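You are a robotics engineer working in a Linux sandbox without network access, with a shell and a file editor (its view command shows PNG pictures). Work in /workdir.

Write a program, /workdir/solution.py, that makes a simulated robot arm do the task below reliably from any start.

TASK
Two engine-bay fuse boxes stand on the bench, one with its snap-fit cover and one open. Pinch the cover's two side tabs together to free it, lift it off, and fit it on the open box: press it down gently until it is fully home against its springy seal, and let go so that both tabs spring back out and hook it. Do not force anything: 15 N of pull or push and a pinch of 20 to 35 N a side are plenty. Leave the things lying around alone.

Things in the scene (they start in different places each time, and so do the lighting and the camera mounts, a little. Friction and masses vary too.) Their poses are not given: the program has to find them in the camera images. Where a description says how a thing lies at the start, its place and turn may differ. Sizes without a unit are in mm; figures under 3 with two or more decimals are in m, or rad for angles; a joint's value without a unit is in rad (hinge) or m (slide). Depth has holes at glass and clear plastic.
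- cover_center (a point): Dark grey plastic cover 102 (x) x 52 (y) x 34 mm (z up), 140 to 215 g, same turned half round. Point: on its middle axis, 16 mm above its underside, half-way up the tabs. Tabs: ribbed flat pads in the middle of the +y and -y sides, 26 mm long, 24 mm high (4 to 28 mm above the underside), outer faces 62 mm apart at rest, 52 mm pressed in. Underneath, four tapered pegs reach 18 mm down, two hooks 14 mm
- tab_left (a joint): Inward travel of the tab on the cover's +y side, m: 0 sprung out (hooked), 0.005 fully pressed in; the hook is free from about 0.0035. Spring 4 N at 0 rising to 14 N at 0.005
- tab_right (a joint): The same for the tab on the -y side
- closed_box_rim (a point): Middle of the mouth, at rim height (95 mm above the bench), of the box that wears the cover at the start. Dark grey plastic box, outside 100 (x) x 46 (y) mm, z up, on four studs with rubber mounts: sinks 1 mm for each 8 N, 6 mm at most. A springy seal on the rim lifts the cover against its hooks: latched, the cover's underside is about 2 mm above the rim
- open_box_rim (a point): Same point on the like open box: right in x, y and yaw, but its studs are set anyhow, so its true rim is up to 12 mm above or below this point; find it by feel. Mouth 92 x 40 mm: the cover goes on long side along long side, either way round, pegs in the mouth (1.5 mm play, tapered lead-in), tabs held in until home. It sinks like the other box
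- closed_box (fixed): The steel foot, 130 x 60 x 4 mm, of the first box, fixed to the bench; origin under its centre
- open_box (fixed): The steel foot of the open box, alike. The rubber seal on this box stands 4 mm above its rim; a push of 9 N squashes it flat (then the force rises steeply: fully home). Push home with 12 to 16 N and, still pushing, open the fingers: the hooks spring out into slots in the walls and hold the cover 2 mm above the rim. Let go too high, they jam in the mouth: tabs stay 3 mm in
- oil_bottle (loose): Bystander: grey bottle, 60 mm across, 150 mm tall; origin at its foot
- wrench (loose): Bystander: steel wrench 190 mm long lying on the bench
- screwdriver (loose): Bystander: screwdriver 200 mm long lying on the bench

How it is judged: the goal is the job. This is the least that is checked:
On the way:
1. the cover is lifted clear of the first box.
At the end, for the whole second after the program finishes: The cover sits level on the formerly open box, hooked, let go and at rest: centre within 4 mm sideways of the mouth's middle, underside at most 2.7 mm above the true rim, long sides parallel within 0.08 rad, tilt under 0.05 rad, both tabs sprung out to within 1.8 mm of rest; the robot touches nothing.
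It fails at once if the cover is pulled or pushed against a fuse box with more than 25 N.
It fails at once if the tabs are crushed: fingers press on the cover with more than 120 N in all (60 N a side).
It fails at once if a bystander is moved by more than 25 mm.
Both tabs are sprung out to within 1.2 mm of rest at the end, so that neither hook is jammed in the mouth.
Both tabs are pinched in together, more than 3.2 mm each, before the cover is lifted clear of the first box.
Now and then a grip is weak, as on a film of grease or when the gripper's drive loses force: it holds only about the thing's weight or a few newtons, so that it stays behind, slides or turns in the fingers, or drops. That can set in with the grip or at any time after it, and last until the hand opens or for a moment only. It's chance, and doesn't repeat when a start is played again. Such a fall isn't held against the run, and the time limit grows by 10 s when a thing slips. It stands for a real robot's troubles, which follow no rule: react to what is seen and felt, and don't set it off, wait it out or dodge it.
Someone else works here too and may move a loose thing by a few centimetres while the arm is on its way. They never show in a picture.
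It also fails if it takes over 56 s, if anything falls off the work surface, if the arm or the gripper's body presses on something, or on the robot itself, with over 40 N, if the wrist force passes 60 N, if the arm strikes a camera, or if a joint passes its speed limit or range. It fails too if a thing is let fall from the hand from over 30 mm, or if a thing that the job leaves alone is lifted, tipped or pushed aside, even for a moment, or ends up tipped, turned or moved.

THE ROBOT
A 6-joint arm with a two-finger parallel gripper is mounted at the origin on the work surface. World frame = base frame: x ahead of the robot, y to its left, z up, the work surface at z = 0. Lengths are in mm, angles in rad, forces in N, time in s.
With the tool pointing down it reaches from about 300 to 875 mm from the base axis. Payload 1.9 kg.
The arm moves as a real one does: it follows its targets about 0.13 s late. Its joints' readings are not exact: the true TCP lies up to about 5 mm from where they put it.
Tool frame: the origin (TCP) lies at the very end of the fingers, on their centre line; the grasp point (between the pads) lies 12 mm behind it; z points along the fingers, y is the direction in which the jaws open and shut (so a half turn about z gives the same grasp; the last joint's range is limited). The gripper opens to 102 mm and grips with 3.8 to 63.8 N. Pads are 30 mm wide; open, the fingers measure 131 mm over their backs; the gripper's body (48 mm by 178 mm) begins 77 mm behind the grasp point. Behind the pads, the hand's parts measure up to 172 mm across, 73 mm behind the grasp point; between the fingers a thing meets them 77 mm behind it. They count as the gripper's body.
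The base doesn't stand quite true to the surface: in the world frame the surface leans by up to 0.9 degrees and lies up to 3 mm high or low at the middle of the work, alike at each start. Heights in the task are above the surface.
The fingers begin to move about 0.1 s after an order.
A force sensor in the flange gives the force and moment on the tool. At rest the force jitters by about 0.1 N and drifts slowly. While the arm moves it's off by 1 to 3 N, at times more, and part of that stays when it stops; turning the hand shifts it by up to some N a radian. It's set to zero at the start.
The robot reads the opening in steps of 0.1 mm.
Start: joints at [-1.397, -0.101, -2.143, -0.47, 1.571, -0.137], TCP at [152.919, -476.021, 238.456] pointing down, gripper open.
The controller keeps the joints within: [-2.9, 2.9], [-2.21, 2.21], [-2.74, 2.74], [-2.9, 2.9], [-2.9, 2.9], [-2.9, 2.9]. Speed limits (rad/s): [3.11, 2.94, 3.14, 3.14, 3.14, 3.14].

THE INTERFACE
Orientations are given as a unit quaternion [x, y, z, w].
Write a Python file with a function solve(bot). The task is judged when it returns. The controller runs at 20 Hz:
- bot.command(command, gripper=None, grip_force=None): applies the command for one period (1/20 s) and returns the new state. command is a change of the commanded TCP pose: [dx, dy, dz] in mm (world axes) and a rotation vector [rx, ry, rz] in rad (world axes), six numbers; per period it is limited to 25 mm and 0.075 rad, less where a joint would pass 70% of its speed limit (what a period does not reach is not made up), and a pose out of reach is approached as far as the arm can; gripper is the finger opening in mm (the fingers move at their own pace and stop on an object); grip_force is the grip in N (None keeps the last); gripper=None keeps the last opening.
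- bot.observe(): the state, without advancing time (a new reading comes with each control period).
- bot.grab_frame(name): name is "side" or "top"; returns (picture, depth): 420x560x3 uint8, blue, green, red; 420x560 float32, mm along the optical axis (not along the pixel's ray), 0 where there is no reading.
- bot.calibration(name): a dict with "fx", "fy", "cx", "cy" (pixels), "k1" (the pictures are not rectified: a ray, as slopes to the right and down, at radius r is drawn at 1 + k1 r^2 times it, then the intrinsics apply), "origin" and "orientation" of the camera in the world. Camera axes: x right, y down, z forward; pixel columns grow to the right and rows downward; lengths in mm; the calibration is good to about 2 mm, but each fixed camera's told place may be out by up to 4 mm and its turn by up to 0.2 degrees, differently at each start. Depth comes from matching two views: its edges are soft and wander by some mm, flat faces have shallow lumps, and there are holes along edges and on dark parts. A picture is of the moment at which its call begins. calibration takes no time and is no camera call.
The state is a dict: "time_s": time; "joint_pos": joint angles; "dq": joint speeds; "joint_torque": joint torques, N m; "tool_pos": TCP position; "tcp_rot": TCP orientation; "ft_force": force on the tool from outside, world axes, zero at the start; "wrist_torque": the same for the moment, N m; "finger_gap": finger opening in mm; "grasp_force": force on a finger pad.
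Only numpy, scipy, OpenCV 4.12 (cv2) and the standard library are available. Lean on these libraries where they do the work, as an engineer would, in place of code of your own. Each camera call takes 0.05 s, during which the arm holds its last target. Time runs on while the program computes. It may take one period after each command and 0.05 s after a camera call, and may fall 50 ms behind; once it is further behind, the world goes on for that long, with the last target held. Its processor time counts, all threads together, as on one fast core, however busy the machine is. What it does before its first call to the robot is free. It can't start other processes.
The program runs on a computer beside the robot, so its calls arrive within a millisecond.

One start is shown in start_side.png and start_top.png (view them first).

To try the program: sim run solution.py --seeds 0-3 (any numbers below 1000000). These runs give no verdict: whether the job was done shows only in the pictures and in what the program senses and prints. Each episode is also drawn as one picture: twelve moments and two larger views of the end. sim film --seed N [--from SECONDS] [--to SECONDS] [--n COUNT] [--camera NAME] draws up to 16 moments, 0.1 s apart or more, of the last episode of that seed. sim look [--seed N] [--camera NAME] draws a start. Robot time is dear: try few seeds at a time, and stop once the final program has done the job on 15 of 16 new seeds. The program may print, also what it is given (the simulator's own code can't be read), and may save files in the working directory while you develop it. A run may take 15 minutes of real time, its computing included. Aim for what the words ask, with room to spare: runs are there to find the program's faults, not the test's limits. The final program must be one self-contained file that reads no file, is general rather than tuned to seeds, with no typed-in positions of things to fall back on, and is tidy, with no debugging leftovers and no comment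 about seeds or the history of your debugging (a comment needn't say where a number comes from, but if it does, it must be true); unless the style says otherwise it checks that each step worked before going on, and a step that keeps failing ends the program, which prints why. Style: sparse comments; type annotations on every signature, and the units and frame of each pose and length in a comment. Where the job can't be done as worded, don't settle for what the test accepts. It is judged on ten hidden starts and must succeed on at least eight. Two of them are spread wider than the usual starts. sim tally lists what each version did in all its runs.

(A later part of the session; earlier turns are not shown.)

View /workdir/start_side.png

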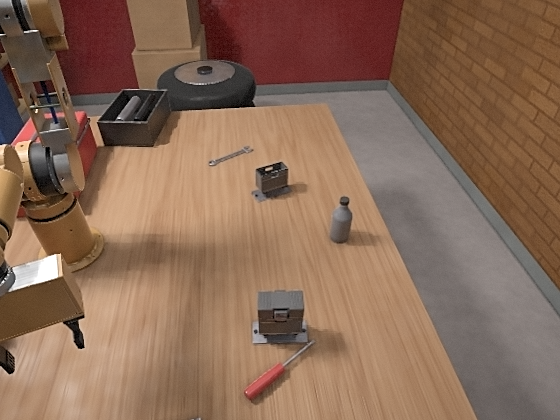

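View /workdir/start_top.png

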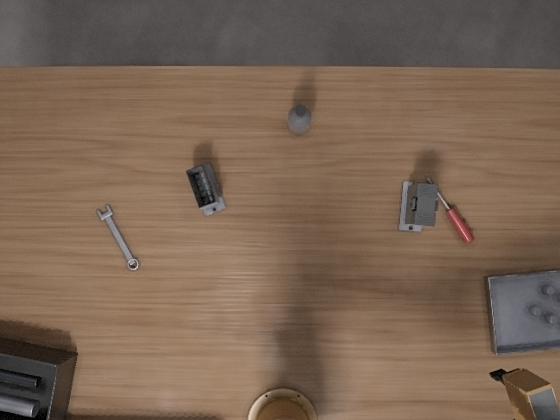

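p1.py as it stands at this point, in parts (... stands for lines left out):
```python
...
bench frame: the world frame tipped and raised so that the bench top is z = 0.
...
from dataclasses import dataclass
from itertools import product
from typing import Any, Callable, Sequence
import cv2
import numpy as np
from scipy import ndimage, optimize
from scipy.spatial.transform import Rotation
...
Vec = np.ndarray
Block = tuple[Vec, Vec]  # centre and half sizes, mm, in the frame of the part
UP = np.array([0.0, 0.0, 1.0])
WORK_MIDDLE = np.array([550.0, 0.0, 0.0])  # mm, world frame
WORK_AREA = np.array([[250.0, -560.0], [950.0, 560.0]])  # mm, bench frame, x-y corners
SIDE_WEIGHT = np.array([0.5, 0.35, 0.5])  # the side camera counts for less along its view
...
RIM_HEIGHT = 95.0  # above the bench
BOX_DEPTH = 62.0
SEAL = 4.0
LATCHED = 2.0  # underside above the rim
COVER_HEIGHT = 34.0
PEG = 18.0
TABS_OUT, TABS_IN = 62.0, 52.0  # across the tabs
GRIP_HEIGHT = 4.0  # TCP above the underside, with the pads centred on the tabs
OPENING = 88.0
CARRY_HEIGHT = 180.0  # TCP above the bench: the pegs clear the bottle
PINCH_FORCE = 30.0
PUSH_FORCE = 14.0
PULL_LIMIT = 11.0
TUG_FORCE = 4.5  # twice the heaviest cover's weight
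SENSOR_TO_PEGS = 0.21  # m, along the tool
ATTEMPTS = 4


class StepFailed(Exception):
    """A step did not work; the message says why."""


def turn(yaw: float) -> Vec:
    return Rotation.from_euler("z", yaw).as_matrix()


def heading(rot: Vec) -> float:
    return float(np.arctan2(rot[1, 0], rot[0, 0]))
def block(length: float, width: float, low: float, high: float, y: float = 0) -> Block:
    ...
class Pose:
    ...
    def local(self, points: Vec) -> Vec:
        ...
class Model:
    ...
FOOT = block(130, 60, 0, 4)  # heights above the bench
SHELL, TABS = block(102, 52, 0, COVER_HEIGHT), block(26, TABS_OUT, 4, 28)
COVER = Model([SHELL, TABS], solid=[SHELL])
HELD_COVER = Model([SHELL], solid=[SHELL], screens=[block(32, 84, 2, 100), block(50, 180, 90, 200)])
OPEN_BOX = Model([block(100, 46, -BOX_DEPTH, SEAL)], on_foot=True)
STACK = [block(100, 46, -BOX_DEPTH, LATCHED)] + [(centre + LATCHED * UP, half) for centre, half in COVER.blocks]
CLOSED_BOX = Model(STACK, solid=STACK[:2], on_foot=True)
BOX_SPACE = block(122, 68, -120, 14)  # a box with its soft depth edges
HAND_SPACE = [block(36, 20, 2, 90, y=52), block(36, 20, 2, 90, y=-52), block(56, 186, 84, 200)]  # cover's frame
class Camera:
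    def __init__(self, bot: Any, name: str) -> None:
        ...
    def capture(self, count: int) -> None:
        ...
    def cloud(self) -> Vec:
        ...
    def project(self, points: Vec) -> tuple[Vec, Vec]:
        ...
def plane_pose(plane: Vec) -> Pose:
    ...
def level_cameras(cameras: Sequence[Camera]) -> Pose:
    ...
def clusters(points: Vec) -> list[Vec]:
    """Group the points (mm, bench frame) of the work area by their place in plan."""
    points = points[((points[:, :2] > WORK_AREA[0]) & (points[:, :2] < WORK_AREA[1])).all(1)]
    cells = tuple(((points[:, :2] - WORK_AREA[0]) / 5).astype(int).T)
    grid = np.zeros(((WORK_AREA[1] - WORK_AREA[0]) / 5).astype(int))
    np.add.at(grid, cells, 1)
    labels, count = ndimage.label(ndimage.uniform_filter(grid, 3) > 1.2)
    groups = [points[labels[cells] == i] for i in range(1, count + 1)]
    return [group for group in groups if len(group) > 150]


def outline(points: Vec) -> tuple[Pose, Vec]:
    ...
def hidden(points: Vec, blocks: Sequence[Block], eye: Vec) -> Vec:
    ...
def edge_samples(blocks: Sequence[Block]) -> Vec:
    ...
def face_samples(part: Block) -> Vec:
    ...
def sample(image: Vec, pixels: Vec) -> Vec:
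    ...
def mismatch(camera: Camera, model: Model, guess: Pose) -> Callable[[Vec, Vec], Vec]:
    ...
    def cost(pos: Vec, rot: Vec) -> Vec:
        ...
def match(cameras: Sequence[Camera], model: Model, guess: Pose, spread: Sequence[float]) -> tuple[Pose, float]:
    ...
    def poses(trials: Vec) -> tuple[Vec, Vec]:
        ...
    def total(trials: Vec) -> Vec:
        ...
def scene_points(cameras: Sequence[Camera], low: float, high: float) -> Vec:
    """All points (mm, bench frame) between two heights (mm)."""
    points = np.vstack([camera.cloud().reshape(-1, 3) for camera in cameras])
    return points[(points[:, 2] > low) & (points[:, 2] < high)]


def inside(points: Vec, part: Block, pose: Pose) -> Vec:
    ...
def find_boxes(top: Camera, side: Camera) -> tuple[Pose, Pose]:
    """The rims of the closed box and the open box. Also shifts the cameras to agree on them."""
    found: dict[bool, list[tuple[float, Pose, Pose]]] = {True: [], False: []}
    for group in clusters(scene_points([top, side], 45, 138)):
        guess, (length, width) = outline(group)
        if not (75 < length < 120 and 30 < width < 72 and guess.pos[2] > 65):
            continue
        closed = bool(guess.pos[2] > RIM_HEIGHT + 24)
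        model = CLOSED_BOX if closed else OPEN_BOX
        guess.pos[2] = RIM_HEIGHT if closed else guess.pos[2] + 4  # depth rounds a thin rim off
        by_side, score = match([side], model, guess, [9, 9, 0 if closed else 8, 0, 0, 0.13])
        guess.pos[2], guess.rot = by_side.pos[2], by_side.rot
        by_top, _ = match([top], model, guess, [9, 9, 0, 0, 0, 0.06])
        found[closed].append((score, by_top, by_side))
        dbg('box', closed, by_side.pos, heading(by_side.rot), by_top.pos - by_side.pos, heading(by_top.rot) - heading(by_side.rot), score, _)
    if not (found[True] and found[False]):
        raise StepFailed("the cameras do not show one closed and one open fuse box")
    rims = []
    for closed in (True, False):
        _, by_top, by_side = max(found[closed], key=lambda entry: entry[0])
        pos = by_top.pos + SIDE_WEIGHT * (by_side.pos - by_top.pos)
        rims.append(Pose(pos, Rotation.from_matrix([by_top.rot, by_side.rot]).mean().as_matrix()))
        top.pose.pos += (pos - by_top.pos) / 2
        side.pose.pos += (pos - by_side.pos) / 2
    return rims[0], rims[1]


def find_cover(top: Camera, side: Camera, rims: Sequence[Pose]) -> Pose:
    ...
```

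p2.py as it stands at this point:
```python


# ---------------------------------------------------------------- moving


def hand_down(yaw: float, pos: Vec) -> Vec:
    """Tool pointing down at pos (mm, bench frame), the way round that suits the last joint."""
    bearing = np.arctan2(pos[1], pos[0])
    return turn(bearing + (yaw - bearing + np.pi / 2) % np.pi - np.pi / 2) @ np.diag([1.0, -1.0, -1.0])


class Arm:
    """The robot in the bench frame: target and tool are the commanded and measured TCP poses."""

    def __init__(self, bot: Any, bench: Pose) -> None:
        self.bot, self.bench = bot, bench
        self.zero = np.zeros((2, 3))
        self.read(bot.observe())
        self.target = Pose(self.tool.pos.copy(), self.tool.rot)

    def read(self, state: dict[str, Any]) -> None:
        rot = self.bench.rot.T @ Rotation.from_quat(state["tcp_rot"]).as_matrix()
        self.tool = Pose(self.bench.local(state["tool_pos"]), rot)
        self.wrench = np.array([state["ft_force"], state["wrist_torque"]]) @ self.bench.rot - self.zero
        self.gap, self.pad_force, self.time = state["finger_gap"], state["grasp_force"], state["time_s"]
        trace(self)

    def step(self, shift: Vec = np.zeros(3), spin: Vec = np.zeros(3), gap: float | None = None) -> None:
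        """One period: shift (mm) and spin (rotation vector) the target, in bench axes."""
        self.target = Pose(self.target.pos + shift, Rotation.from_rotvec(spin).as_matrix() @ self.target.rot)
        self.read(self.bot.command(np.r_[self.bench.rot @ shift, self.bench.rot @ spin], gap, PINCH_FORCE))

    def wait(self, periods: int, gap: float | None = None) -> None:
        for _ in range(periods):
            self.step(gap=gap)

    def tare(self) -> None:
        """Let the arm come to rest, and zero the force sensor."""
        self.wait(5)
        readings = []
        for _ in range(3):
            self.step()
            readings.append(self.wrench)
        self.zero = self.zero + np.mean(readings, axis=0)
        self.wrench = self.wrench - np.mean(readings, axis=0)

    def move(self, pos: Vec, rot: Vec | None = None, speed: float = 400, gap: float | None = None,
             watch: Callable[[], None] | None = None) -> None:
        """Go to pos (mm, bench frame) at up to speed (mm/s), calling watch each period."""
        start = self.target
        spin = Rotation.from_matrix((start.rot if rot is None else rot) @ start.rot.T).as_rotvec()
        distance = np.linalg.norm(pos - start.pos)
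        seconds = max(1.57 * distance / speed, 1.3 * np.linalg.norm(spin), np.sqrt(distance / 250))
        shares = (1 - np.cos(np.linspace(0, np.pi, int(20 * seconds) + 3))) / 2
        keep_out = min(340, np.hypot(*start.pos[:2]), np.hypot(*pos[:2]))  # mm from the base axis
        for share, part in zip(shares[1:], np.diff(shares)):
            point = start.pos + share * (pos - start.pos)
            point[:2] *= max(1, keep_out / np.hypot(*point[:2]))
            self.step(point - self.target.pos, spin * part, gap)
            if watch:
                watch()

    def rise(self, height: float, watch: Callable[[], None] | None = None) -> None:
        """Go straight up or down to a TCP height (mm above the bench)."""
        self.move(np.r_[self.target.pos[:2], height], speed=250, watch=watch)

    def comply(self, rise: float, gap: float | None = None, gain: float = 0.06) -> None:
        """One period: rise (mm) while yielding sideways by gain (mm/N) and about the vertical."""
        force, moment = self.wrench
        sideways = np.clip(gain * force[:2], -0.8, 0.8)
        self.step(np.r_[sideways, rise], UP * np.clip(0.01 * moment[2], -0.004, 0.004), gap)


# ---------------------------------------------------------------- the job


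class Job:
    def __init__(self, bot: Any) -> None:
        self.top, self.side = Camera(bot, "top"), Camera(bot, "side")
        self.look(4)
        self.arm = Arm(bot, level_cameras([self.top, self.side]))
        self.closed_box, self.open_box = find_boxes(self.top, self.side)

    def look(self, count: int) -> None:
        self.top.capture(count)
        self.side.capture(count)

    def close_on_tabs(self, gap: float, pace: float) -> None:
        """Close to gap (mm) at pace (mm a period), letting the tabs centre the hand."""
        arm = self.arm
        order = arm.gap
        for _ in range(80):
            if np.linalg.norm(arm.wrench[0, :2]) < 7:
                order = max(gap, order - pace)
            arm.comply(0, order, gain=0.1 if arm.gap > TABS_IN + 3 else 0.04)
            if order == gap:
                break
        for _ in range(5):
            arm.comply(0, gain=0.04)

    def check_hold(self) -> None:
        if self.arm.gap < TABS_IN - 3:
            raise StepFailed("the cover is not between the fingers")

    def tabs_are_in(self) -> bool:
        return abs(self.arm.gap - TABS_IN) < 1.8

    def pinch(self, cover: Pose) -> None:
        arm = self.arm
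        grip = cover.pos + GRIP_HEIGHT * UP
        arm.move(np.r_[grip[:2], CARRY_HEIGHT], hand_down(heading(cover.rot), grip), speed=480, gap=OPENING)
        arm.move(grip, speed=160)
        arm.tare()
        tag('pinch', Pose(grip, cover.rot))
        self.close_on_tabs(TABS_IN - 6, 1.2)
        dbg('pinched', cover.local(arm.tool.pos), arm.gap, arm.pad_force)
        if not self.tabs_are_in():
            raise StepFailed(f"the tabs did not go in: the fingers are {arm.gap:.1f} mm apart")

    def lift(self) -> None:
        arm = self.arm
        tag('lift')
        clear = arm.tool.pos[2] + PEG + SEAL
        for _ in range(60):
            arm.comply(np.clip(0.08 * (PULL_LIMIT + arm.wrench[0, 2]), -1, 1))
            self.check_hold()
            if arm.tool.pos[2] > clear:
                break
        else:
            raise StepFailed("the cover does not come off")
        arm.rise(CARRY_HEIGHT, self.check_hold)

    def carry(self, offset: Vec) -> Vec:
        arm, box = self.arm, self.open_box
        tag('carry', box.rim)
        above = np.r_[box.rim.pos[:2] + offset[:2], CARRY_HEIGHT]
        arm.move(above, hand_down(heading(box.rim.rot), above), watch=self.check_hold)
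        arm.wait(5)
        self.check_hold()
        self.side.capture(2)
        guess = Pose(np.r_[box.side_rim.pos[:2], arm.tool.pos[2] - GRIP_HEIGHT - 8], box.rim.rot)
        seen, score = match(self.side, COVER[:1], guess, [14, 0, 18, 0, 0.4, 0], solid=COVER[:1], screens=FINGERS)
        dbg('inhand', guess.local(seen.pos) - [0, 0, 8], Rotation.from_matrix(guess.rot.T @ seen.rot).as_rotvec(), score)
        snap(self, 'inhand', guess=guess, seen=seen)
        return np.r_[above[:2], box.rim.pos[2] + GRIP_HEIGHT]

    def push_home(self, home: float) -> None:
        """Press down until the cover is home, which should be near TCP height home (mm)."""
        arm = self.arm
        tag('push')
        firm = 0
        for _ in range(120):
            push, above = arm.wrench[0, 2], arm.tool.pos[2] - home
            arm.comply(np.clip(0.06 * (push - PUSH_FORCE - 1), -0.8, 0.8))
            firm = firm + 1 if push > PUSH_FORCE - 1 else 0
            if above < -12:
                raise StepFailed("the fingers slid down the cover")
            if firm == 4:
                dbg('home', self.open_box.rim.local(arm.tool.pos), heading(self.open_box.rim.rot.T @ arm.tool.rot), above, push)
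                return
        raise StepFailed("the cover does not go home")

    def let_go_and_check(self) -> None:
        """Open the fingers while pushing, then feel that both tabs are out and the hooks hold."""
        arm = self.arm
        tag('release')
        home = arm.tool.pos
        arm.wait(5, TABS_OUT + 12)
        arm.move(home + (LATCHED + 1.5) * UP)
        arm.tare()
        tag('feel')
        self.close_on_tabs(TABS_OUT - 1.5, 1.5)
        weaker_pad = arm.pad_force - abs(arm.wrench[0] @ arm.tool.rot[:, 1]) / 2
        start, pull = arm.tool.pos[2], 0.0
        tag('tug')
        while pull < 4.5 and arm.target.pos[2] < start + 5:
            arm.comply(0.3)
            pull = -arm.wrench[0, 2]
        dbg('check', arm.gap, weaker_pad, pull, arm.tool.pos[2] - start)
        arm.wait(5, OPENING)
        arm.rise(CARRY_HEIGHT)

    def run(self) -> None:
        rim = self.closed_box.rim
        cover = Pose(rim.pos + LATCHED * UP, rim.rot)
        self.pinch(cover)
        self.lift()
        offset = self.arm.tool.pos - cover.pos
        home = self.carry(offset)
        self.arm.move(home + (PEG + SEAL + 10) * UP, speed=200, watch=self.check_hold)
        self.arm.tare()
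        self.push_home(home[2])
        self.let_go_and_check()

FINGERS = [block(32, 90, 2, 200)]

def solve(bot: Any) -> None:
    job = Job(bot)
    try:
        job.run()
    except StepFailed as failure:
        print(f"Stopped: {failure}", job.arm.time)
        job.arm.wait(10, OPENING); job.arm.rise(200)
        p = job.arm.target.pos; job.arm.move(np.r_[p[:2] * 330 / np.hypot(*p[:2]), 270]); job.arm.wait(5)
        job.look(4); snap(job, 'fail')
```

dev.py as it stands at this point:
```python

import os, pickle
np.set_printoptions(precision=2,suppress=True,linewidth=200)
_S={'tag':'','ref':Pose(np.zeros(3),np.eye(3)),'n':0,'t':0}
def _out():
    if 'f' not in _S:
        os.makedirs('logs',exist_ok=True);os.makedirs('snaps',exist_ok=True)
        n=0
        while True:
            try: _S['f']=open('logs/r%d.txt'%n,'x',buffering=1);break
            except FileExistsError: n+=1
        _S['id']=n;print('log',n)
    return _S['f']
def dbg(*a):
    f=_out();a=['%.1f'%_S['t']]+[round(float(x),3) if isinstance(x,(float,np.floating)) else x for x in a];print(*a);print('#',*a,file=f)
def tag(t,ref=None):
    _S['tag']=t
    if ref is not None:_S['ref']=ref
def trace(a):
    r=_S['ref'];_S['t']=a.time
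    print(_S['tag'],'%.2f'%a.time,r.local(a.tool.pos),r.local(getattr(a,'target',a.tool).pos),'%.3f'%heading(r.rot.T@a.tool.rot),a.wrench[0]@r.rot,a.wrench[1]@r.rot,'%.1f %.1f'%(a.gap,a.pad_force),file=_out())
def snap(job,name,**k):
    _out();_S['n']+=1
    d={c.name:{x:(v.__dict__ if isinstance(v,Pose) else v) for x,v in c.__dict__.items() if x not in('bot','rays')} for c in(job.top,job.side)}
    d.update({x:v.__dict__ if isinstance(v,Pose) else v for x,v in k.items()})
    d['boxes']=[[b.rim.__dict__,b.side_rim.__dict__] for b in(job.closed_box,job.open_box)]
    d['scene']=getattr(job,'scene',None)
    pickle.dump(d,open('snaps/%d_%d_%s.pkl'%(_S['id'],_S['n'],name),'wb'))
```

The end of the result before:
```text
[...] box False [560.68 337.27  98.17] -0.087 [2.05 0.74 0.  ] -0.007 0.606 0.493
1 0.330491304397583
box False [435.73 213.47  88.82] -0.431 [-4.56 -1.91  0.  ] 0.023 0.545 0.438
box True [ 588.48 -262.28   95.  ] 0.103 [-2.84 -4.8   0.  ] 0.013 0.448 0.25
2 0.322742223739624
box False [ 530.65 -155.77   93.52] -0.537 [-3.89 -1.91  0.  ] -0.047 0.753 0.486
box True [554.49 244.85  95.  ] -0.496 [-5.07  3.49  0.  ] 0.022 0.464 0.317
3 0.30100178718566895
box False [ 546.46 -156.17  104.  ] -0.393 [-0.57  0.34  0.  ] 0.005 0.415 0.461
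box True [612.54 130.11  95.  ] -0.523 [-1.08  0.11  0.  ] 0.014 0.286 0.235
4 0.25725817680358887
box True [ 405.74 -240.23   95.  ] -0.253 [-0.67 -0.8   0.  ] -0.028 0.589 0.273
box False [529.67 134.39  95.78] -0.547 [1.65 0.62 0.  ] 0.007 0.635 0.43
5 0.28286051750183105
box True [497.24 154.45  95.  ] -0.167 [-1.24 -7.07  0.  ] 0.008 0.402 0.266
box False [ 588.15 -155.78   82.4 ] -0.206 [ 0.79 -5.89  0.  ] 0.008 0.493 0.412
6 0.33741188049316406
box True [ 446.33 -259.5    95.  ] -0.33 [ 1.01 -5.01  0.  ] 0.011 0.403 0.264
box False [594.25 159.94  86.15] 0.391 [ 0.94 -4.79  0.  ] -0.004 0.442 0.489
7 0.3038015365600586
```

```bash
cd /workdir; python3 - <<'E'
s=open('p1.py').read()
s=s.replace('''    for group in clusters(scene_points([top, side], 45, 138)):
''','''    points = scene_points([top, side], 45, 170)
    cap = points[points[:, 2] > 141]
    if len(cap) > 30:  # only the bottle is this tall
        points = points[np.linalg.norm(points[:, :2] - np.median(cap[:, :2], axis=0), axis=1) > 38]
    for group in clusters(points):
''')
s=s.replace('''    """All points (mm, bench frame) between two heights (mm)."""
    points = np.vstack([camera.cloud().reshape(-1, 3) for camera in cameras])
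    return points[(points[:, 2] > low) & (points[:, 2] < high)]''','''    """The work area's points (mm, bench frame) between two heights (mm)."""
    points = np.vstack([camera.cloud().reshape(-1, 3) for camera in cameras])
    return points[((points > np.r_[WORK_AREA[0], low]) & (points < np.r_[WORK_AREA[1], high])).all(1)]''')
s=s.replace("    points = points[((points[:, :2] > WORK_AREA[0]) & (points[:, :2] < WORK_AREA[1])).all(1)]\n","")
s=s.replace('''def turn(yaw''','''class Blocked(Exception):
    """The cover has landed on the rim; it should move by shift (mm, bench frame)."""

    def __init__(self, shift: Vec) -> None:
        super().__init__()
        self.shift = shift


def turn(yaw''') if 0 else s
open('p1.py','w').write(s)
s=open('p2.py').read()
a=s.index('def hand_down');b=s.index('class Arm')
s=s[:a]+'''def hand_on(cover: Pose) -> Pose:
    """The TCP pose that pinches a cover (both mm, bench frame), the way round that suits the last joint."""
    outward = cover.rot[:2, 0] @ cover.pos[:2] > 0
    return Pose(cover.pos + GRIP_HEIGHT * cover.rot[:, 2], cover.rot * ([1, -1, -1] if outward else [-1, 1, -1]))


'''+s[b:]
s=s[:s.index('class Job')]+'''class Job:
    def __init__(self, bot: Any) -> None:
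        self.top, self.side = Camera(bot, "top"), Camera(bot, "side")
        self.look()
        self.arm = Arm(bot, level_cameras([self.top, self.side]))
        self.first_rim, self.rim = find_boxes(self.top, self.side)
        self.offset = np.zeros(3)  # mm, bench frame: where things are felt, less where they are seen

    def look(self) -> None:
        self.top.capture(4)
        self.side.capture(4)

    def check_hold(self) -> None:
        if self.arm.gap < TABS_IN - 3:
            raise StepFailed("the cover has slipped out of the fingers")

    def check_clear(self) -> None:
        if self.arm.wrench[0, 2] > 8:
            self.arm.step(self.arm.tool.pos - self.arm.target.pos + 2 * UP)
            raise StepFailed("the hand met something on its way down")

    def tabs_are_in(self) -> bool:
        return self.arm.gap < TABS_IN + 1.5

    def close_on_tabs(self, gap: float, pace: float) -> None:
        """Close to gap (mm) at pace (mm a period), letting the tabs centre the hand."""
        arm = self.arm
        order = arm.gap
        for _ in range(80):
            if np.linalg.norm(arm.wrench[0, :2]) < 7:
                order = max(gap, order - pace)
            arm.comply(0, order, gain=0.1 if arm.gap > TABS_IN + 3 else 0.04)
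            if order == gap:
                break
        for _ in range(5):
            arm.comply(0, gain=0.04)

    def pinch(self, cover: Pose) -> None:
        """Press in both tabs of the cover (pose in mm, bench frame)."""
        arm, grip = self.arm, hand_on(cover)
        near = grip.pos + (COVER_HEIGHT + 8) * cover.rot[:, 2]
        arm.move(np.r_[near[:2], max(near[2], CARRY_HEIGHT)], grip.rot, speed=480, gap=OPENING)
        arm.move(near, speed=250)
        arm.tare()
        tag('down', Pose(grip.pos, cover.rot))
        arm.move(grip.pos, speed=60, watch=self.check_clear)
        arm.tare()
        tag('pinch')
        self.close_on_tabs(TABS_IN - 6, 1.2)
        dbg('pinched', cover.local(arm.tool.pos), arm.gap, arm.pad_force)
        self.check_hold()
        if not self.tabs_are_in():
            raise StepFailed(f"the tabs did not go in: the fingers are {arm.gap:.1f} mm apart")

    def lift(self) -> None:
        """Draw the pegs out gently, or put the cover back."""
        arm = self.arm
        tag('lift')
        start = arm.tool.pos[2]  # mm, bench frame
        for _ in range(60):
            arm.comply(np.clip(0.11 * (PULL_LIMIT + arm.wrench[0, 2]), -1, 1))
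            self.check_hold()
            if not self.tabs_are_in():
                break
            if arm.tool.pos[2] > start + PEG + SEAL:
                return
        reason = "the cover does not come off" if self.tabs_are_in() else "the pinch went slack during the lift"
        while arm.wrench[0, 2] < 4 and arm.target.pos[2] > start:
            arm.comply(-0.7)
        raise StepFailed(reason)

    def carry(self) -> Pose:
        """Bring the cover over the open box; return the TCP pose (mm, bench frame) that puts it home."""
        arm = self.arm
        home = hand_on(Pose(self.rim.pos + self.offset, self.rim.rot))
        height = max(CARRY_HEIGHT, arm.target.pos[2])
        arm.move(np.r_[arm.target.pos[:2], height], speed=250, watch=self.check_hold)
        tag('carry', self.rim)
        arm.move(np.r_[home.pos[:2], height], home.rot, watch=self.check_hold)
        arm.wait(5)
        self.check_hold()

        self.side.capture(2)
        expected = Pose(np.r_[self.rim.pos[:2], arm.tool.pos[2] - GRIP_HEIGHT], self.rim.rot)
        _, unmoved = match([self.side], HELD_COVER, expected, [5, 4, 5, 0, 0.03, 0])
        lower = Pose(expected.pos - 8 * UP, expected.rot)
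        seen, moved = match([self.side], HELD_COVER, lower, [14, 3, 16, 0, 0.5, 0])
        dbg('inhand', expected.local(seen.pos), Rotation.from_matrix(expected.rot.T @ seen.rot).as_rotvec()[1], unmoved, moved)
        snap(self, 'inhand', guess=expected, seen=seen)
        if moved < unmoved + 0.06:
            return home
        print("The cover has shifted in the fingers; allowing for it.")
        seen.pos -= expected.rot[:, 1] * expected.local(seen.pos)[1]  # the pads fix it in this direction
        lever = seen.local(expected.pos + GRIP_HEIGHT * UP)
        return Pose(self.rim.pos + self.offset + self.rim.rot @ lever, self.rim.rot @ seen.rot.T @ home.rot)

    def press(self, force: float, home: Pose) -> Vec:
        """Press down until force holds; return rows of TCP height (mm), force and moment, in bench axes."""
        arm, rows = self.arm, []
        for _ in range(120):
            arm.comply(np.clip(0.06 * (arm.wrench[0, 2] - PUSH_FORCE - 1), -0.7, 0.7))
            rows.append(np.r_[arm.tool.pos[2], arm.wrench.ravel()])
            self.check_hold()
            if not self.tabs_are_in() and arm.wrench[0, 2] > 3:
                raise StepFailed("the pinch went slack")
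            if arm.tool.pos[2] < home.pos[2] - 10:
                raise StepFailed("the fingers slid down the cover")
            if len(rows) > 1 and min(rows[-1][3], rows[-2][3]) > force:
                return np.array(rows)
        raise StepFailed("the cover does not go home")

    def away_from_contact(self, force: Vec, moment: Vec) -> Vec:
        """The sidestep (mm, bench frame) that takes a peg or hook off the rim, from the load in bench axes."""
        force, moment = force @ self.rim.rot, moment @ self.rim.rot
        levers = [-moment[1] - SENSOR_TO_PEGS * force[0], moment[0] - SENSOR_TO_PEGS * force[1]]
        contact = 1000 * np.array(levers) / force[2]  # mm, box frame
        dbg('contact', contact, force)
        return self.rim.rot @ np.r_[-2.5 * np.clip(contact / [40, 15], -1, 1), 0]

    def fit(self, home: Pose) -> None:
        """Feel the pegs into the mouth and push home, near TCP pose home (mm, bench frame)."""
        arm = self.arm
        arm.move(home.pos + (PEG + SEAL + 10) * UP, home.rot, speed=200, watch=self.check_hold)
        arm.tare()
        tag('push')
        for tries_left in range(4, -1, -1):
            rows = self.press(9.0, home)
            height, push = rows[:, 0], rows[:, 3]
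            # The seal gives by some mm as the push builds up; the rim does not.
            give = height[np.flatnonzero(push < 3).max(initial=0)] - height[-1]
            dbg('pressed', height[-1] - home.pos[2], give)
            if give > 2.8 and (height[-1] < home.pos[2] + 12 or not tries_left):
                self.press(PUSH_FORCE - 0.7, home)
                dbg('home', self.rim.local(arm.tool.pos), heading(self.rim.rot.T @ arm.tool.rot), arm.wrench[0, 2])
                return
            if tries_left:
                sidestep = self.away_from_contact(*rows[-2:, 1:].mean(0).reshape(2, 3))
                touch = arm.tool.pos  # mm, bench frame
                arm.move(touch + 5 * UP)
                arm.move(touch + 5 * UP + sidestep)
                arm.wait(3)
        raise StepFailed("the cover keeps landing on the rim")

    def let_go(self) -> None:
        """Open the fingers while still pushing, then feel that both tabs are out and the hooks hold."""
        arm = self.arm
        tag('release')
        latched = arm.tool.pos + (LATCHED + PUSH_FORCE / 8) * UP  # mm, bench frame; the mounts give 1 mm per 8 N
        arm.wait(5, TABS_OUT + 14)
        arm.move(latched)
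        arm.tare()
        tag('feel')
        self.close_on_tabs(TABS_OUT - 1.5, 1.5)
        weaker_pad = arm.pad_force - abs(arm.wrench[0] @ arm.tool.rot[:, 1]) / 2
        dbg('feel', arm.gap, weaker_pad)
        if weaker_pad < 3:
            raise StepFailed("a tab has not sprung out")
        tag('tug')
        while arm.wrench[0, 2] > -TUG_FORCE:
            if arm.target.pos[2] > latched[2] + 5:
                arm.move(np.r_[arm.target.pos[:2], latched[2]])
                raise StepFailed("the hooks do not hold the cover")
            arm.comply(0.3)
        dbg('tug', arm.wrench[0, 2], arm.tool.pos[2] - latched[2])

    def withdraw(self) -> None:
        arm = self.arm
        arm.wait(6, OPENING)
        arm.move(arm.target.pos - (COVER_HEIGHT + 10) * arm.target.rot[:, 2], speed=150)
        arm.move(np.r_[arm.target.pos[:2], max(arm.target.pos[2], CARRY_HEIGHT)])

    def look_for_cover(self) -> Pose:
        """Stand back, out of both cameras' way, and return the cover's pose (mm, bench frame)."""
        arm = self.arm
        plan = arm.target.pos[:2]
        stand = Pose(np.r_[plan * 320 / np.linalg.norm(plan), 270], turn(heading(arm.target.rot)))
        arm.move(stand.pos, hand_on(stand).rot)
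        arm.wait(3)
        self.look()
        snap(self, 'fail')
        return find_cover(self.top, self.side, [self.first_rim, self.rim])

    def run(self) -> None:
        cover = Pose(self.first_rim.pos + LATCHED * UP, self.first_rim.rot)
        for attempt in range(ATTEMPTS):
            if attempt:
                cover = self.look_for_cover()
            try:
                self.pinch(cover)
                self.lift()
                if not attempt:
                    self.offset = np.r_[(self.arm.target.pos - cover.pos)[:2], 0]
                self.fit(self.carry())
                self.let_go()
            except StepFailed as failure:
                print(f"Attempt {attempt + 1} failed at {self.arm.time:.1f} s: {failure}.")
                self.withdraw()
            else:
                self.withdraw()
                return
        raise StepFailed(f"the cover is not on after {ATTEMPTS} attempts")


def solve(bot: Any) -> None:
    try:
        Job(bot).run()
    except StepFailed as failure:
        print(f"Stopped: {failure}.")
    else:
        print("Done: the cover is hooked on the other box, with both tabs out.")
'''
a=s.index('    def rise(');b=s.index('    def comply')
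s=s[:a]+s[b:]
open('p2.py','w').write(s)
s=open('dev.py').read()
s=s.replace("[[b.rim.__dict__,b.side_rim.__dict__] for b in(job.closed_box,job.open_box)]","[[b.__dict__,b.__dict__] for b in(job.first_rim,job.rim)]")
open('dev.py','w').write(s)
E
cat > inj.py <<'E'

# fault injection, chosen from the start's joint-free scene hash
import random
MODE=__MODE__
_step=Arm.step;_cmd={}
def step(self,shift=np.zeros(3),spin=np.zeros(3),gap=None):
    global PINCH_FORCE
    t=_S['tag'];_cmd[t]=_cmd.get(t,0)+1;n=_cmd[t]
    if gap is not None and gap>70 and _S.get('weak'): PINCH_FORCE=30.;_S['weak']=0
    def weak(f):
        global PINCH_FORCE
        PINCH_FORCE=f;_S['weak']=1;dbg('INJECT weak')
    if MODE=='weaklift' and t=='lift' and n==10: weak(3.8)
    if MODE=='weakcarry' and t=='carry' and n==15: weak(3.8)
    if MODE=='weakpush' and t=='push' and n==36: weak(3.8)
    if MODE=='droplift' and t=='lift' and n in(26,31): gap=68 if n==26 else 46
    if MODE=='slide' and t=='carry' and n in (8,9): gap=63.5 if n==8 else 46
    _step(self,shift,spin,gap)
Arm.step=step
if MODE=='offset':
    _fit=Job.fit
    def fit(self,home):
        if not _S.get('o'):
            a=random.SystemRandom().uniform(0,6.28);d=np.array([7*np.cos(a),7*np.sin(a),0]);dbg('INJECT',d);_S['o']=1
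            home.pos=home.pos+self.rim.rot@d
        _fit(self,home)
    Job.fit=fit
E
cat > go.sh <<'E'
cat p1.py p2.py dev.py > x_$1.py; sed "s/__MODE__/'$1'/" inj.py >> x_$1.py; sim run x_$1.py --seeds $2 | grep -v -e ' box [TF]' -e printed -e cand
E
sh go.sh none 14-14; sh go.sh offset 16-19
```

```text
seed 14: ran (19.52 s, 0.12 s of it while the program computed)
  peaks (forces smoothed over 0.04 s; joint_speed as a share of its limit): {'wrist_N': 12.26, 'joint_speed': 0.28}
    log 22
    7.2 pinched [-0.32 -0.21  4.65] 51.59 29.939
    10.9 inhand [ 3.16  2.3  -0.52] -0.056 0.414 0.425
    14.7 pressed -2.763 4.778
    14.8 home [-0.07  1.21  0.95] 0.0 13.92
    16.5 feel 60.61 5.625
    17.0 tug -5.744 1.284
    Done: the cover is hooked on the other box, with both tabs out.
seed 14 drawn, picture: /workdir/pics/film_32_14.png
1 run
seed 16: ran (24.07 s, 0.17 s of it while the program computed)
  peaks (forces smoothed over 0.04 s; joint_speed as a share of its limit): {'wrist_N': 13.08, 'joint_speed': 0.3}
    log 26
    6.8 pinched [0.13 4.17 4.51] 51.59 29.996
    11.0 inhand [4.83 1.18 6.92] -0.248 0.255 0.265
    11.0 INJECT [4.63 5.25 0.  ]
    13.2 pressed 19.614 4.312
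    13.2 contact [12.11  3.05] [-2.5   0.24 10.77]
    14.3 pressed 19.487 4.289
    14.3 contact [26.22  2.81] [-1.88  0.06  9.51]
    15.5 pressed 19.028 5.095
    15.5 contact [44.24  4.82] [-2.7 -0.6 10.5]
    17.0 pressed 15.108 2.859
    17.0 contact [ 5.73 15.18] [-5.02  0.12  9.94]
    19.2 pressed 2.361 4.069
    19.4 home [1.55 2.12 5.53] -0.0 14.586
    21.1 feel 60.61 5.289
    21.5 tug -5.462 1.174
    Done: the cover is hooked on the other box, with both tabs out.
seed 17: ran (24.55 s, 0.15 s of it while the program computed)
  peaks (forces smoothed over 0.04 s; joint_speed as a share of its limit): {'wrist_N': 13.57, 'joint_speed': 0.35}
    log 24
    7.8 pinched [-0.19  0.74  4.54] 51.59 29.973
    11.4 inhand [-1.57  2.93  1.28] -0.034 0.549 0.548
    11.4 INJECT [-4.67  5.22  0.  ]
    13.7 pressed 18.266 3.552
    13.7 contact [-6.02 -3.23] [-2.96  1.4  11.18]
    14.9 pressed 17.896 1.821
    14.9 contact [-1.35 -0.26] [-0.07  2.18 10.4 ]
    16.0 pressed 18.089 1.61
    16.0 contact [-0.68  8.97] [-2.64  1.14 10.11]
    17.6 pressed 13.2 2.23
    17.6 contact [-0.95  1.07] [-2.27 -1.58 12.77]
    19.6 pressed 0.524 5.293
    19.9 home [0.72 0.56 4.18] 0.011 13.538
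    21.6 feel 60.61 5.486
    21.9 tug -5.723 1.183
    Done: the cover is hooked on the other box, with both tabs out.
seed 18: ran (40.1 s, 0.35 s of it while the program computed)
  peaks (forces smoothed over 0.04 s; joint_speed as a share of its limit): {'wrist_N': 13.38, 'joint_speed': 0.5}
    log 25
    7.0 pinched [ 0.04 -0.62  4.5 ] 51.59 30.0
    11.1 inhand [1.8  0.77 1.2 ] -0.022 0.533 0.53
    11.1 INJECT [3.05 6.3  0.  ]
    13.3 pressed 18.698 2.175
    13.3 contact [-11.33   7.83] [-4.75 -1.18 11.6 ]
    14.5 pressed 18.995 2.482
    14.5 contact [-15.31  11.67] [-4.06  1.42 10.38]
    15.8 pressed 17.977 3.17
    15.8 contact [16.29 -5.22] [-2.99 -1.68 10.63]
    16.9 pressed 18.43 2.4
    16.9 contact [-11.51   7.91] [-3.98 -1.29 11.67]
    18.1 pressed 18.201 2.911
    19.4 home [ 1.09  3.12 17.76] 0.018 14.154
    21.1 feel 60.5 -0.08
    Attempt 1 failed at 21.1 s: a tab has not sprung out.
    23.5 cover [483.86 241.09  98.1 ] [-0.15 -0.01  0.05] 0.343 0.857 5
    29.6 pinched [-0.56 -0.35  3.84] 52.91 29.669
    31.9 inhand [ 1.21 -1.5  -0.49] -0.013 0.552 0.549
    35.3 pressed 3.605 4.117
    35.4 home [ 0.89 -1.45  7.25] -0.006 14.832
    37.1 feel 60.61 5.347
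    37.5 tug -4.582 1.159
    Done: the cover is hooked on the other box, with both tabs out.
seed 19: ran (20.03 s, 0.13 s of it while the program computed)
  peaks (forces smoothed over 0.04 s; joint_speed as a share of its limit): {'wrist_N': 12.52, 'joint_speed': 0.3}
    log 23
    6.2 pinched [-0.03 -0.93  4.31] 51.59 30.0
    10.5 inhand [ 1.8  -0.14  0.02] -0.007 0.31 0.305
    10.5 INJECT [1.67 6.8  0.  ]
    13.1 pressed 12.067 1.551
    13.1 contact [-2.02 11.88] [-2.64 -2.39 10.17]
    15.3 pressed -1.086 5.017
    15.4 home [0.96 2.86 2.43] 0.009 14.258
    17.1 feel 60.61 5.488
    17.5 tug -5.044 1.112
    Done: the cover is hooked on the other box, with both tabs out.
seed 16 drawn, picture: /workdir/pics/film_36_16.png
seed 17 drawn, picture: /workdir/pics/film_36_17.png
seed 18 drawn, picture: /workdir/pics/film_36_18.png
seed 19 drawn, picture: /workdir/pics/film_36_19.png
4 run
```

```bash
cd /workdir; grep -E '^(push|#)' logs/r25.txt | sed -n '15,125p' | cut -c6-
```

```text
12.64 [ 2.96  5.83 31.06] [ 2.95  6.01 29.  ] -0.001 [-0.1   0.31 -0.12] [ 0.    0.01 -0.02] 51.6 30.0
12.69 [ 2.97  5.84 30.38] [ 2.94  6.03 28.3 ] -0.001 [-0.35  0.61 -0.11] [-0.01  0.01 -0.01] 51.6 30.0
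12.74 [ 2.98  5.86 29.69] [ 2.92  6.07 27.6 ] -0.001 [-0.34  0.02 -0.31] [ 0.    0.   -0.01] 51.6 30.0
12.79 [ 2.99  5.87 29.  ] [ 2.9   6.07 26.9 ] -0.001 [ 0.03 -0.17 -0.07] [ 0.01  0.01 -0.  ] 51.6 30.0
12.84 [ 2.99  5.88 28.31] [ 2.9   6.06 26.2 ] -0.001 [ 0.41 -0.29  0.3 ] [ 0.   -0.   -0.01] 51.6 30.0
12.89 [ 3.04  5.9  27.67] [ 2.93  6.04 25.5 ] -0.001 [-0.05 -0.41  1.22] [ 0.01  0.05 -0.01] 51.6 30.0
12.94 [ 2.97  5.93 26.93] [ 2.93  6.02 24.8 ] -0.001 [-0.98  0.29  1.42] [ 0.06  0.19 -0.01] 51.6 30.0
12.99 [ 2.93  5.95 26.21] [ 2.87  6.03 24.1 ] -0.001 [-1.15  0.01  2.09] [ 0.09  0.24 -0.  ] 51.6 30.0
13.04 [ 2.94  5.96 25.54] [ 2.8   6.03 23.4 ] -0.001 [-1.25 -0.03  2.31] [0.09 0.27 0.  ] 51.6 30.0
13.09 [ 2.94  5.97 24.87] [ 2.72  6.03 22.7 ] -0.001 [-1.57  0.53  2.58] [ 0.1   0.32 -0.01] 51.6 30.0
13.14 [ 2.95  6.   24.25] [ 2.63  6.06 22.  ] -0.001 [-2.35  0.21  4.29] [0.11 0.47 0.  ] 51.6 30.0
13.19 [ 3.08  6.08 23.78] [ 2.49  6.08 21.36] -0.001 [-2.58 -0.28  6.57] [0.05 0.7  0.01] 51.6 30.0
13.24 [ 3.2   6.18 23.37] [ 2.33  6.06 20.85] -0.001 [-3.62 -0.96  8.74] [-0.06  0.91  0.01] 51.6 30.0
13.29 [ 3.3   6.26 22.99] [ 2.12  6.   20.48] -0.001 [-4.49 -1.04 10.85] [-0.13  1.07  0.01] 51.6 30.0
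13.34 [ 3.36  6.31 22.7 ] [ 1.85  5.94 20.23] -0.001 [-5.01 -1.32 12.34] [-0.18  1.19  0.01] 51.6 30.0
3 pressed 18.698 2.175
3 contact [-11.33   7.83] [-4.75 -1.18 11.6 ]
13.39 [ 3.37  6.33 22.5 ] [ 1.99  5.98 20.94] -0.001 [-5.31 -1.37 13.46] [-0.18  1.23  0.01] 51.6 30.0
13.44 [ 3.32  6.32 22.42] [ 2.37  6.07 22.81] -0.001 [-4.87 -1.02 13.54] [-0.16  1.15  0.  ] 51.6 30.0
13.49 [ 3.31  6.31 22.55] [ 2.84  6.18 25.12] -0.001 [-4.48 -1.11 12.87] [-0.15  1.11  0.  ] 51.6 30.0
13.54 [ 2.99  6.21 22.93] [ 3.22  6.27 26.98] -0.001 [-2.26 -0.94  9.72] [-0.05  0.5   0.  ] 51.6 30.0
13.59 [ 2.75  6.14 23.94] [ 3.36  6.31 27.7 ] -0.001 [-0.82  0.23  3.97] [ 0.05  0.24 -0.  ] 51.6 30.0
13.64 [ 2.47  6.05 25.06] [ 3.54  5.98 27.7 ] -0.001 [-1.15  0.55  0.88] [0.11 0.22 0.02] 51.6 30.0
13.69 [ 2.44  6.02 26.09] [ 3.89  5.33 27.7 ] -0.001 [-0.77  0.21 -0.05] [ 0.    0.18 -0.  ] 51.6 30.0
13.74 [ 2.7   6.08 26.92] [ 4.07  5.01 27.7 ] -0.001 [-1.13 -0.01 -0.24] [ 0.02  0.19 -0.01] 51.6 30.0
13.79 [ 2.9   6.07 27.26] [ 4.07  5.01 27.7 ] -0.000 [-1.06  0.33 -0.4 ] [ 0.04  0.25 -0.01] 51.6 30.0
13.84 [ 3.01  5.89 27.28] [ 4.07  5.01 27.7 ] -0.000 [-1.61  0.61 -0.44] [0.12 0.3  0.01] 51.6 30.0
13.89 [ 3.12  5.68 27.29] [ 4.07  5.01 27.7 ] -0.000 [-1.71  1.15 -0.27] [0.2  0.37 0.02] 51.6 30.0
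13.94 [ 3.22  5.52 27.32] [ 3.97  5.07 27.  ] -0.000 [-1.8   1.24 -0.29] [0.22 0.44 0.03] 51.6 30.0
13.99 [ 3.29  5.42 27.33] [ 3.86  5.15 26.3 ] -0.000 [-1.82  1.38 -0.39] [0.26 0.47 0.03] 51.6 30.0
14.04 [ 3.3   5.36 27.24] [ 3.75  5.23 25.6 ] -0.000 [-1.9   1.47  0.04] [0.27 0.46 0.04] 51.6 30.0
14.09 [ 3.5   5.4  27.07] [ 3.63  5.32 24.9 ] -0.000 [-3.05  0.48  0.66] [0.25 0.65 0.03] 51.6 30.0
14.14 [ 3.78  5.48 26.73] [ 3.45  5.35 24.2 ] -0.000 [-3.77  0.83  1.3 ] [0.2  0.85 0.01] 51.6 30.0
14.19 [ 3.91  5.53 26.14] [ 3.23  5.4  23.5 ] 0.000 [-3.8   0.63  1.7 ] [0.26 0.81 0.01] 51.6 30.0
14.24 [ 3.93  5.55 25.48] [ 3.    5.44 22.8 ] 0.000 [-3.32  1.18  2.38] [0.32 0.71 0.  ] 51.6 30.0
14.29 [ 3.89  5.55 24.81] [ 2.8   5.51 22.1 ] 0.000 [-3.21  1.54  3.29] [0.34 0.62 0.02] 51.6 30.0
14.34 [ 3.85  5.55 24.24] [ 2.61  5.6  21.4 ] 0.000 [-3.14  1.4   5.32] [0.39 0.68 0.02] 51.6 30.0
14.39 [ 3.89  5.58 23.79] [ 2.42  5.68 20.82] 0.000 [-3.58  1.36  7.34] [0.4  0.83 0.02] 51.6 30.0
14.44 [ 3.92  5.6  23.35] [ 2.2   5.76 20.36] 0.000 [-3.83  1.56  9.57] [0.43 0.95 0.01] 51.6 30.0
14.49 [ 3.99  5.62 22.99] [ 1.97  5.86 20.03] 0.000 [-4.29  1.28 11.18] [0.41 1.08 0.02] 51.6 30.0
5 pressed 18.995 2.482
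5 contact [-15.31  11.67] [-4.06  1.42 10.38]
14.54 [ 4.05  5.64 22.74] [ 2.17  5.84 20.79] 0.000 [-4.55  1.13 12.54] [0.4  1.19 0.01] 51.6 30.0
14.59 [ 4.04  5.64 22.6 ] [ 2.67  5.78 22.78] 0.000 [-4.85  1.34 13.01] [0.41 1.17 0.02] 51.6 30.0
14.64 [ 4.02  5.64 22.71] [ 3.29  5.7  25.24] 0.000 [-4.28  1.73 12.29] [0.41 1.1  0.02] 51.6 30.0
14.69 [ 3.74  5.54 23.13] [ 3.79  5.64 27.23] 0.000 [-2.87  1.86  8.52] [0.52 0.56 0.02] 51.6 30.0
14.74 [ 3.54  5.46 24.2 ] [ 3.99  5.62 27.99] 0.000 [-2.48  1.65  2.9 ] [0.42 0.32 0.04] 51.6 30.0
14.79 [ 3.12  5.19 25.22] [ 4.22  5.14 27.99] 0.001 [-3.75  0.69 -0.68] [0.03 0.87 0.01] 51.6 30.0
14.84 [ 2.83  4.94 26.04] [ 4.7   4.16 27.99] 0.001 [-2.54  0.02 -0.77] [-0.02  0.61  0.  ] 51.6 30.0
14.89 [ 3.15  4.76 26.85] [ 4.94  3.68 27.99] 0.002 [-3.19  0.47 -1.01] [0.06 0.79 0.02] 51.6 30.0
14.94 [ 3.46  4.34 27.13] [ 4.94  3.68 27.99] 0.002 [-3.83  1.27 -0.92] [0.3  0.98 0.06] 51.6 30.0
14.99 [ 3.66  4.01 27.16] [ 4.94  3.68 27.99] 0.002 [-4.74  2.13 -0.81] [0.47 1.11 0.09] 51.6 30.0
15.04 [ 3.84  3.77 27.21] [ 4.94  3.68 27.99] 0.002 [-5.4   1.88 -0.64] [0.48 1.2  0.09] 51.6 30.0
15.09 [ 3.95  3.66 27.26] [ 4.62  3.79 27.29] 0.002 [-5.39  1.96 -0.03] [0.49 1.24 0.1 ] 51.6 30.0
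15.14 [ 3.96  3.65 27.27] [ 4.29  3.91 26.59] 0.002 [-5.09  2.25 -0.38] [0.47 1.21 0.09] 51.6 30.0
15.19 [ 3.96  3.65 27.23] [ 3.99  4.04 25.89] 0.002 [-5.32  2.02 -0.16] [0.45 1.2  0.08] 51.6 30.0
15.24 [ 4.08  3.69 27.12] [ 3.67  4.16 25.19] 0.003 [-5.89  1.79  0.07] [0.41 1.33 0.08] 51.6 30.0
15.29 [ 4.09  3.69 26.74] [ 3.32  4.27 24.49] 0.003 [-5.66  2.04  0.95] [0.41 1.27 0.07] 51.6 30.0
15.34 [ 4.03  3.68 26.22] [ 2.98  4.39 23.79] 0.004 [-5.33  1.66  1.42] [0.41 1.19 0.08] 51.6 30.0
15.39 [ 3.94  3.66 25.67] [ 2.66  4.49 23.09] 0.004 [-5.32  1.63  1.89] [0.41 1.11 0.09] 51.6 30.0
15.44 [ 3.85  3.67 25.15] [ 2.34  4.59 22.39] 0.005 [-4.95  1.67  2.86] [0.4  1.03 0.06] 51.6 30.0
15.49 [ 3.74  3.75 24.65] [ 2.04  4.69 21.69] 0.005 [-5.07  1.51  3.39] [0.33 0.95 0.05] 51.6 30.0
15.54 [ 3.66  3.86 24.18] [ 1.74  4.78 21.  ] 0.006 [-4.3   1.13  4.57] [0.24 0.92 0.06] 51.6 30.0
15.59 [ 3.57  3.98 23.7 ] [ 1.48  4.85 20.37] 0.007 [-3.99  0.59  5.88] [0.16 0.88 0.03] 51.6 30.0
15.64 [ 3.44  3.94 23.12] [ 1.24  4.89 19.83] 0.008 [-3.28  0.06  6.59] [-0.07  0.59  0.09] 51.6 30.0
15.69 [ 3.35  4.04 22.64] [ 1.04  4.89 19.32] 0.008 [-3.08 -1.24  8.62] [-0.26  0.49  0.09] 51.6 30.0
15.74 [ 3.34  4.09 22.26] [ 0.86  4.81 18.94] 0.009 [-2.9  -1.59 10.11] [-0.38  0.46  0.09] 51.6 30.0
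15.79 [ 3.36  4.11 21.98] [ 0.68  4.72 18.64] 0.010 [-3.09 -1.77 11.15] [-0.44  0.45  0.09] 51.6 30.0
8 pressed 17.977 3.17
8 contact [16.29 -5.22] [-2.99 -1.68 10.63]
15.84 [ 3.37  4.1  21.76] [ 0.94  4.66 19.44] 0.010 [-3.18 -1.89 11.7 ] [-0.47  0.42  0.08] 51.6 30.0
15.89 [ 3.33  4.08 21.65] [ 1.61  4.51 21.52] 0.011 [-3.35 -2.19 12.19] [-0.47  0.34  0.08] 51.6 30.0
15.94 [ 3.29  4.06 21.74] [ 2.44  4.32 24.1 ] 0.012 [-2.44 -1.65 11.18] [-0.44  0.25  0.07] 51.6 30.0
15.99 [ 3.01  3.99 22.17] [ 3.11  4.17 26.18] 0.012 [-1.49 -1.28  8.79] [-0.31  0.07  0.05] 51.6 30.0
16.04 [ 2.78  3.94 23.23] [ 3.36  4.11 26.98] 0.013 [-2.1  -0.51  3.9 ] [-0.13  0.3   0.  ] 51.6 30.0
16.09 [ 2.6   3.97 24.54] [ 3.11  4.33 26.98] 0.013 [-1.37 -0.02  1.3 ] [-0.08  0.4  -0.03] 51.6 30.0
16.14 [ 2.58  4.03 25.72] [ 2.6   4.77 26.98] 0.013 [-1.32 -0.38 -0.36] [-0.1   0.49 -0.04] 51.6 30.0
16.19 [ 2.56  4.09 26.41] [ 2.35  4.98 26.98] 0.013 [-0.57  0.3  -0.26] [-0.02  0.31 -0.03] 51.6 30.0
16.24 [ 2.56  4.13 26.76] [ 2.35  4.98 26.98] 0.013 [-0.43 -0.04 -0.38] [-0.01  0.24 -0.02] 51.6 30.0
16.29 [ 2.54  4.15 26.88] [ 2.35  4.98 26.98] 0.013 [-0.09  0.06 -0.31] [-0.02  0.22 -0.01] 51.6 30.0
16.34 [ 2.5   4.16 26.88] [ 2.35  4.98 26.98] 0.012 [-0.28 -0.06 -0.25] [-0.01  0.19 -0.01] 51.6 30.0
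16.39 [ 2.48  4.18 26.87] [ 2.33  4.98 26.28] 0.012 [-0.41  0.04 -0.14] [-0.02  0.16 -0.01] 51.6 30.0
16.44 [ 2.47  4.19 26.86] [ 2.3   4.98 25.58] 0.012 [-0.43  0.12 -0.07] [-0.02  0.16 -0.02] 51.6 30.0
16.49 [ 2.46  4.21 26.82] [ 2.28  4.99 24.88] 0.012 [-0.36 -0.32  0.03] [-0.04  0.16 -0.02] 51.6 30.0
16.54 [ 2.62  4.32 26.67] [ 2.26  4.97 24.18] 0.012 [-0.68 -0.62 -0.03] [-0.1   0.27 -0.02] 51.6 30.0
16.59 [ 2.85  4.47 26.32] [ 2.22  4.93 23.48] 0.012 [-1.58 -1.36  1.19] [-0.19  0.4  -0.04] 51.6 30.0
16.64 [ 2.89  4.57 25.64] [ 2.12  4.85 22.78] 0.012 [-1.74 -1.39  2.09] [-0.21  0.39 -0.04] 51.6 30.0
16.69 [ 2.82  4.62 24.83] [ 2.02  4.77 22.08] 0.012 [-1.7  -0.69  2.18] [-0.15  0.38 -0.04] 51.6 30.0
16.74 [ 2.74  4.72 24.07] [ 1.91  4.73 21.38] 0.012 [-1.77 -1.02  3.74] [-0.1   0.46 -0.02] 51.6 30.0
16.79 [ 2.83  4.78 23.55] [ 1.81  4.67 20.7 ] 0.011 [-2.73 -0.84  6.52] [-0.11  0.62 -0.03] 51.6 30.0
16.84 [ 2.94  4.83 23.12] [ 1.64  4.62 20.19] 0.011 [-3.17 -1.01  8.71] [-0.14  0.79 -0.03] 51.6 30.0
16.89 [ 3.03  4.87 22.73] [ 1.45  4.56 19.82] 0.011 [-3.6  -1.23 11.06] [-0.17  0.92 -0.02] 51.6 30.0
16.94 [ 3.09  4.9  22.43] [ 1.24  4.48 19.58] 0.011 [-4.36 -1.35 12.28] [-0.19  1.02 -0.02] 51.6 30.0
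9 pressed 18.43 2.4
9 contact [-11.51   7.91] [-3.98 -1.29 11.67]
16.99 [ 3.11  4.91 22.22] [ 1.42  4.52 20.33] 0.010 [-4.38 -1.06 13.19] [-0.19  1.05 -0.02] 51.6 30.0
17.04 [ 3.07  4.9  22.13] [ 1.88  4.63 22.29] 0.010 [-4.39 -1.05 13.62] [-0.17  0.99 -0.01] 51.6 30.0
17.09 [ 3.05  4.89 22.25] [ 2.45  4.75 24.72] 0.010 [-3.54 -1.21 12.79] [-0.15  0.9  -0.01] 51.6 30.0
17.14 [ 2.75  4.8  22.66] [ 2.92  4.86 26.68] 0.010 [-1.68 -0.21  9.29] [-0.05  0.37 -0.01] 51.6 30.0
17.19 [ 2.54  4.73 23.7 ] [ 3.09  4.9  27.43] 0.010 [-0.89  0.16  3.42] [-0.01  0.21 -0.03] 51.6 30.0
17.24 [ 2.28  4.65 24.86] [ 3.27  4.57 27.43] 0.010 [-0.63  0.42 -0.  ] [ 0.01  0.26 -0.01] 51.6 30.0
17.29 [ 2.28  4.63 25.96] [ 3.63  3.91 27.43] 0.010 [-0.54  0.12 -0.54] [-0.01  0.19 -0.01] 51.6 30.0
17.34 [ 2.56  4.69 26.81] [ 3.81  3.58 27.43] 0.010 [-0.44 -0.28 -0.29] [-0.02  0.22 -0.02] 51.6 30.0
17.39 [ 2.72  4.65 27.1 ] [ 3.81  3.58 27.43] 0.011 [-0.99  0.24 -0.35] [ 0.02  0.3  -0.02] 51.6 30.0
17.44 [ 2.81  4.43 27.09] [ 3.81  3.58 27.43] 0.011 [-1.27  0.21 -0.47] [0.11 0.33 0.01] 51.6 30.0
17.49 [ 2.91  4.26 27.1 ] [ 3.81  3.58 27.43] 0.011 [-0.99  0.85 -0.61] [0.18 0.41 0.02] 51.6 30.0
17.54 [ 3.01  4.12 27.13] [ 3.75  3.63 26.73] 0.011 [-1.58  1.48  0.28] [0.23 0.47 0.03] 51.6 30.0
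17.59 [ 3.08  4.01 27.15] [ 3.66  3.72 26.03] 0.011 [-1.98  1.63 -0.13] [0.26 0.52 0.03] 51.6 30.0
17.64 [ 3.08  3.95 27.01] [ 3.54  3.82 25.33] 0.011 [-1.97  1.47  0.29] [0.29 0.49 0.04] 51.6 30.0
17.69 [ 3.27  3.99 26.8 ] [ 3.42  3.9  24.63] 0.011 [-2.87  0.95  0.87] [0.26 0.68 0.03] 51.6 30.0
17.74 [ 3.54  4.07 26.42] [ 3.25  3.96 23.93] 0.011 [-4.03  1.07  1.55] [0.19 0.89 0.01] 51.6 30.0
```

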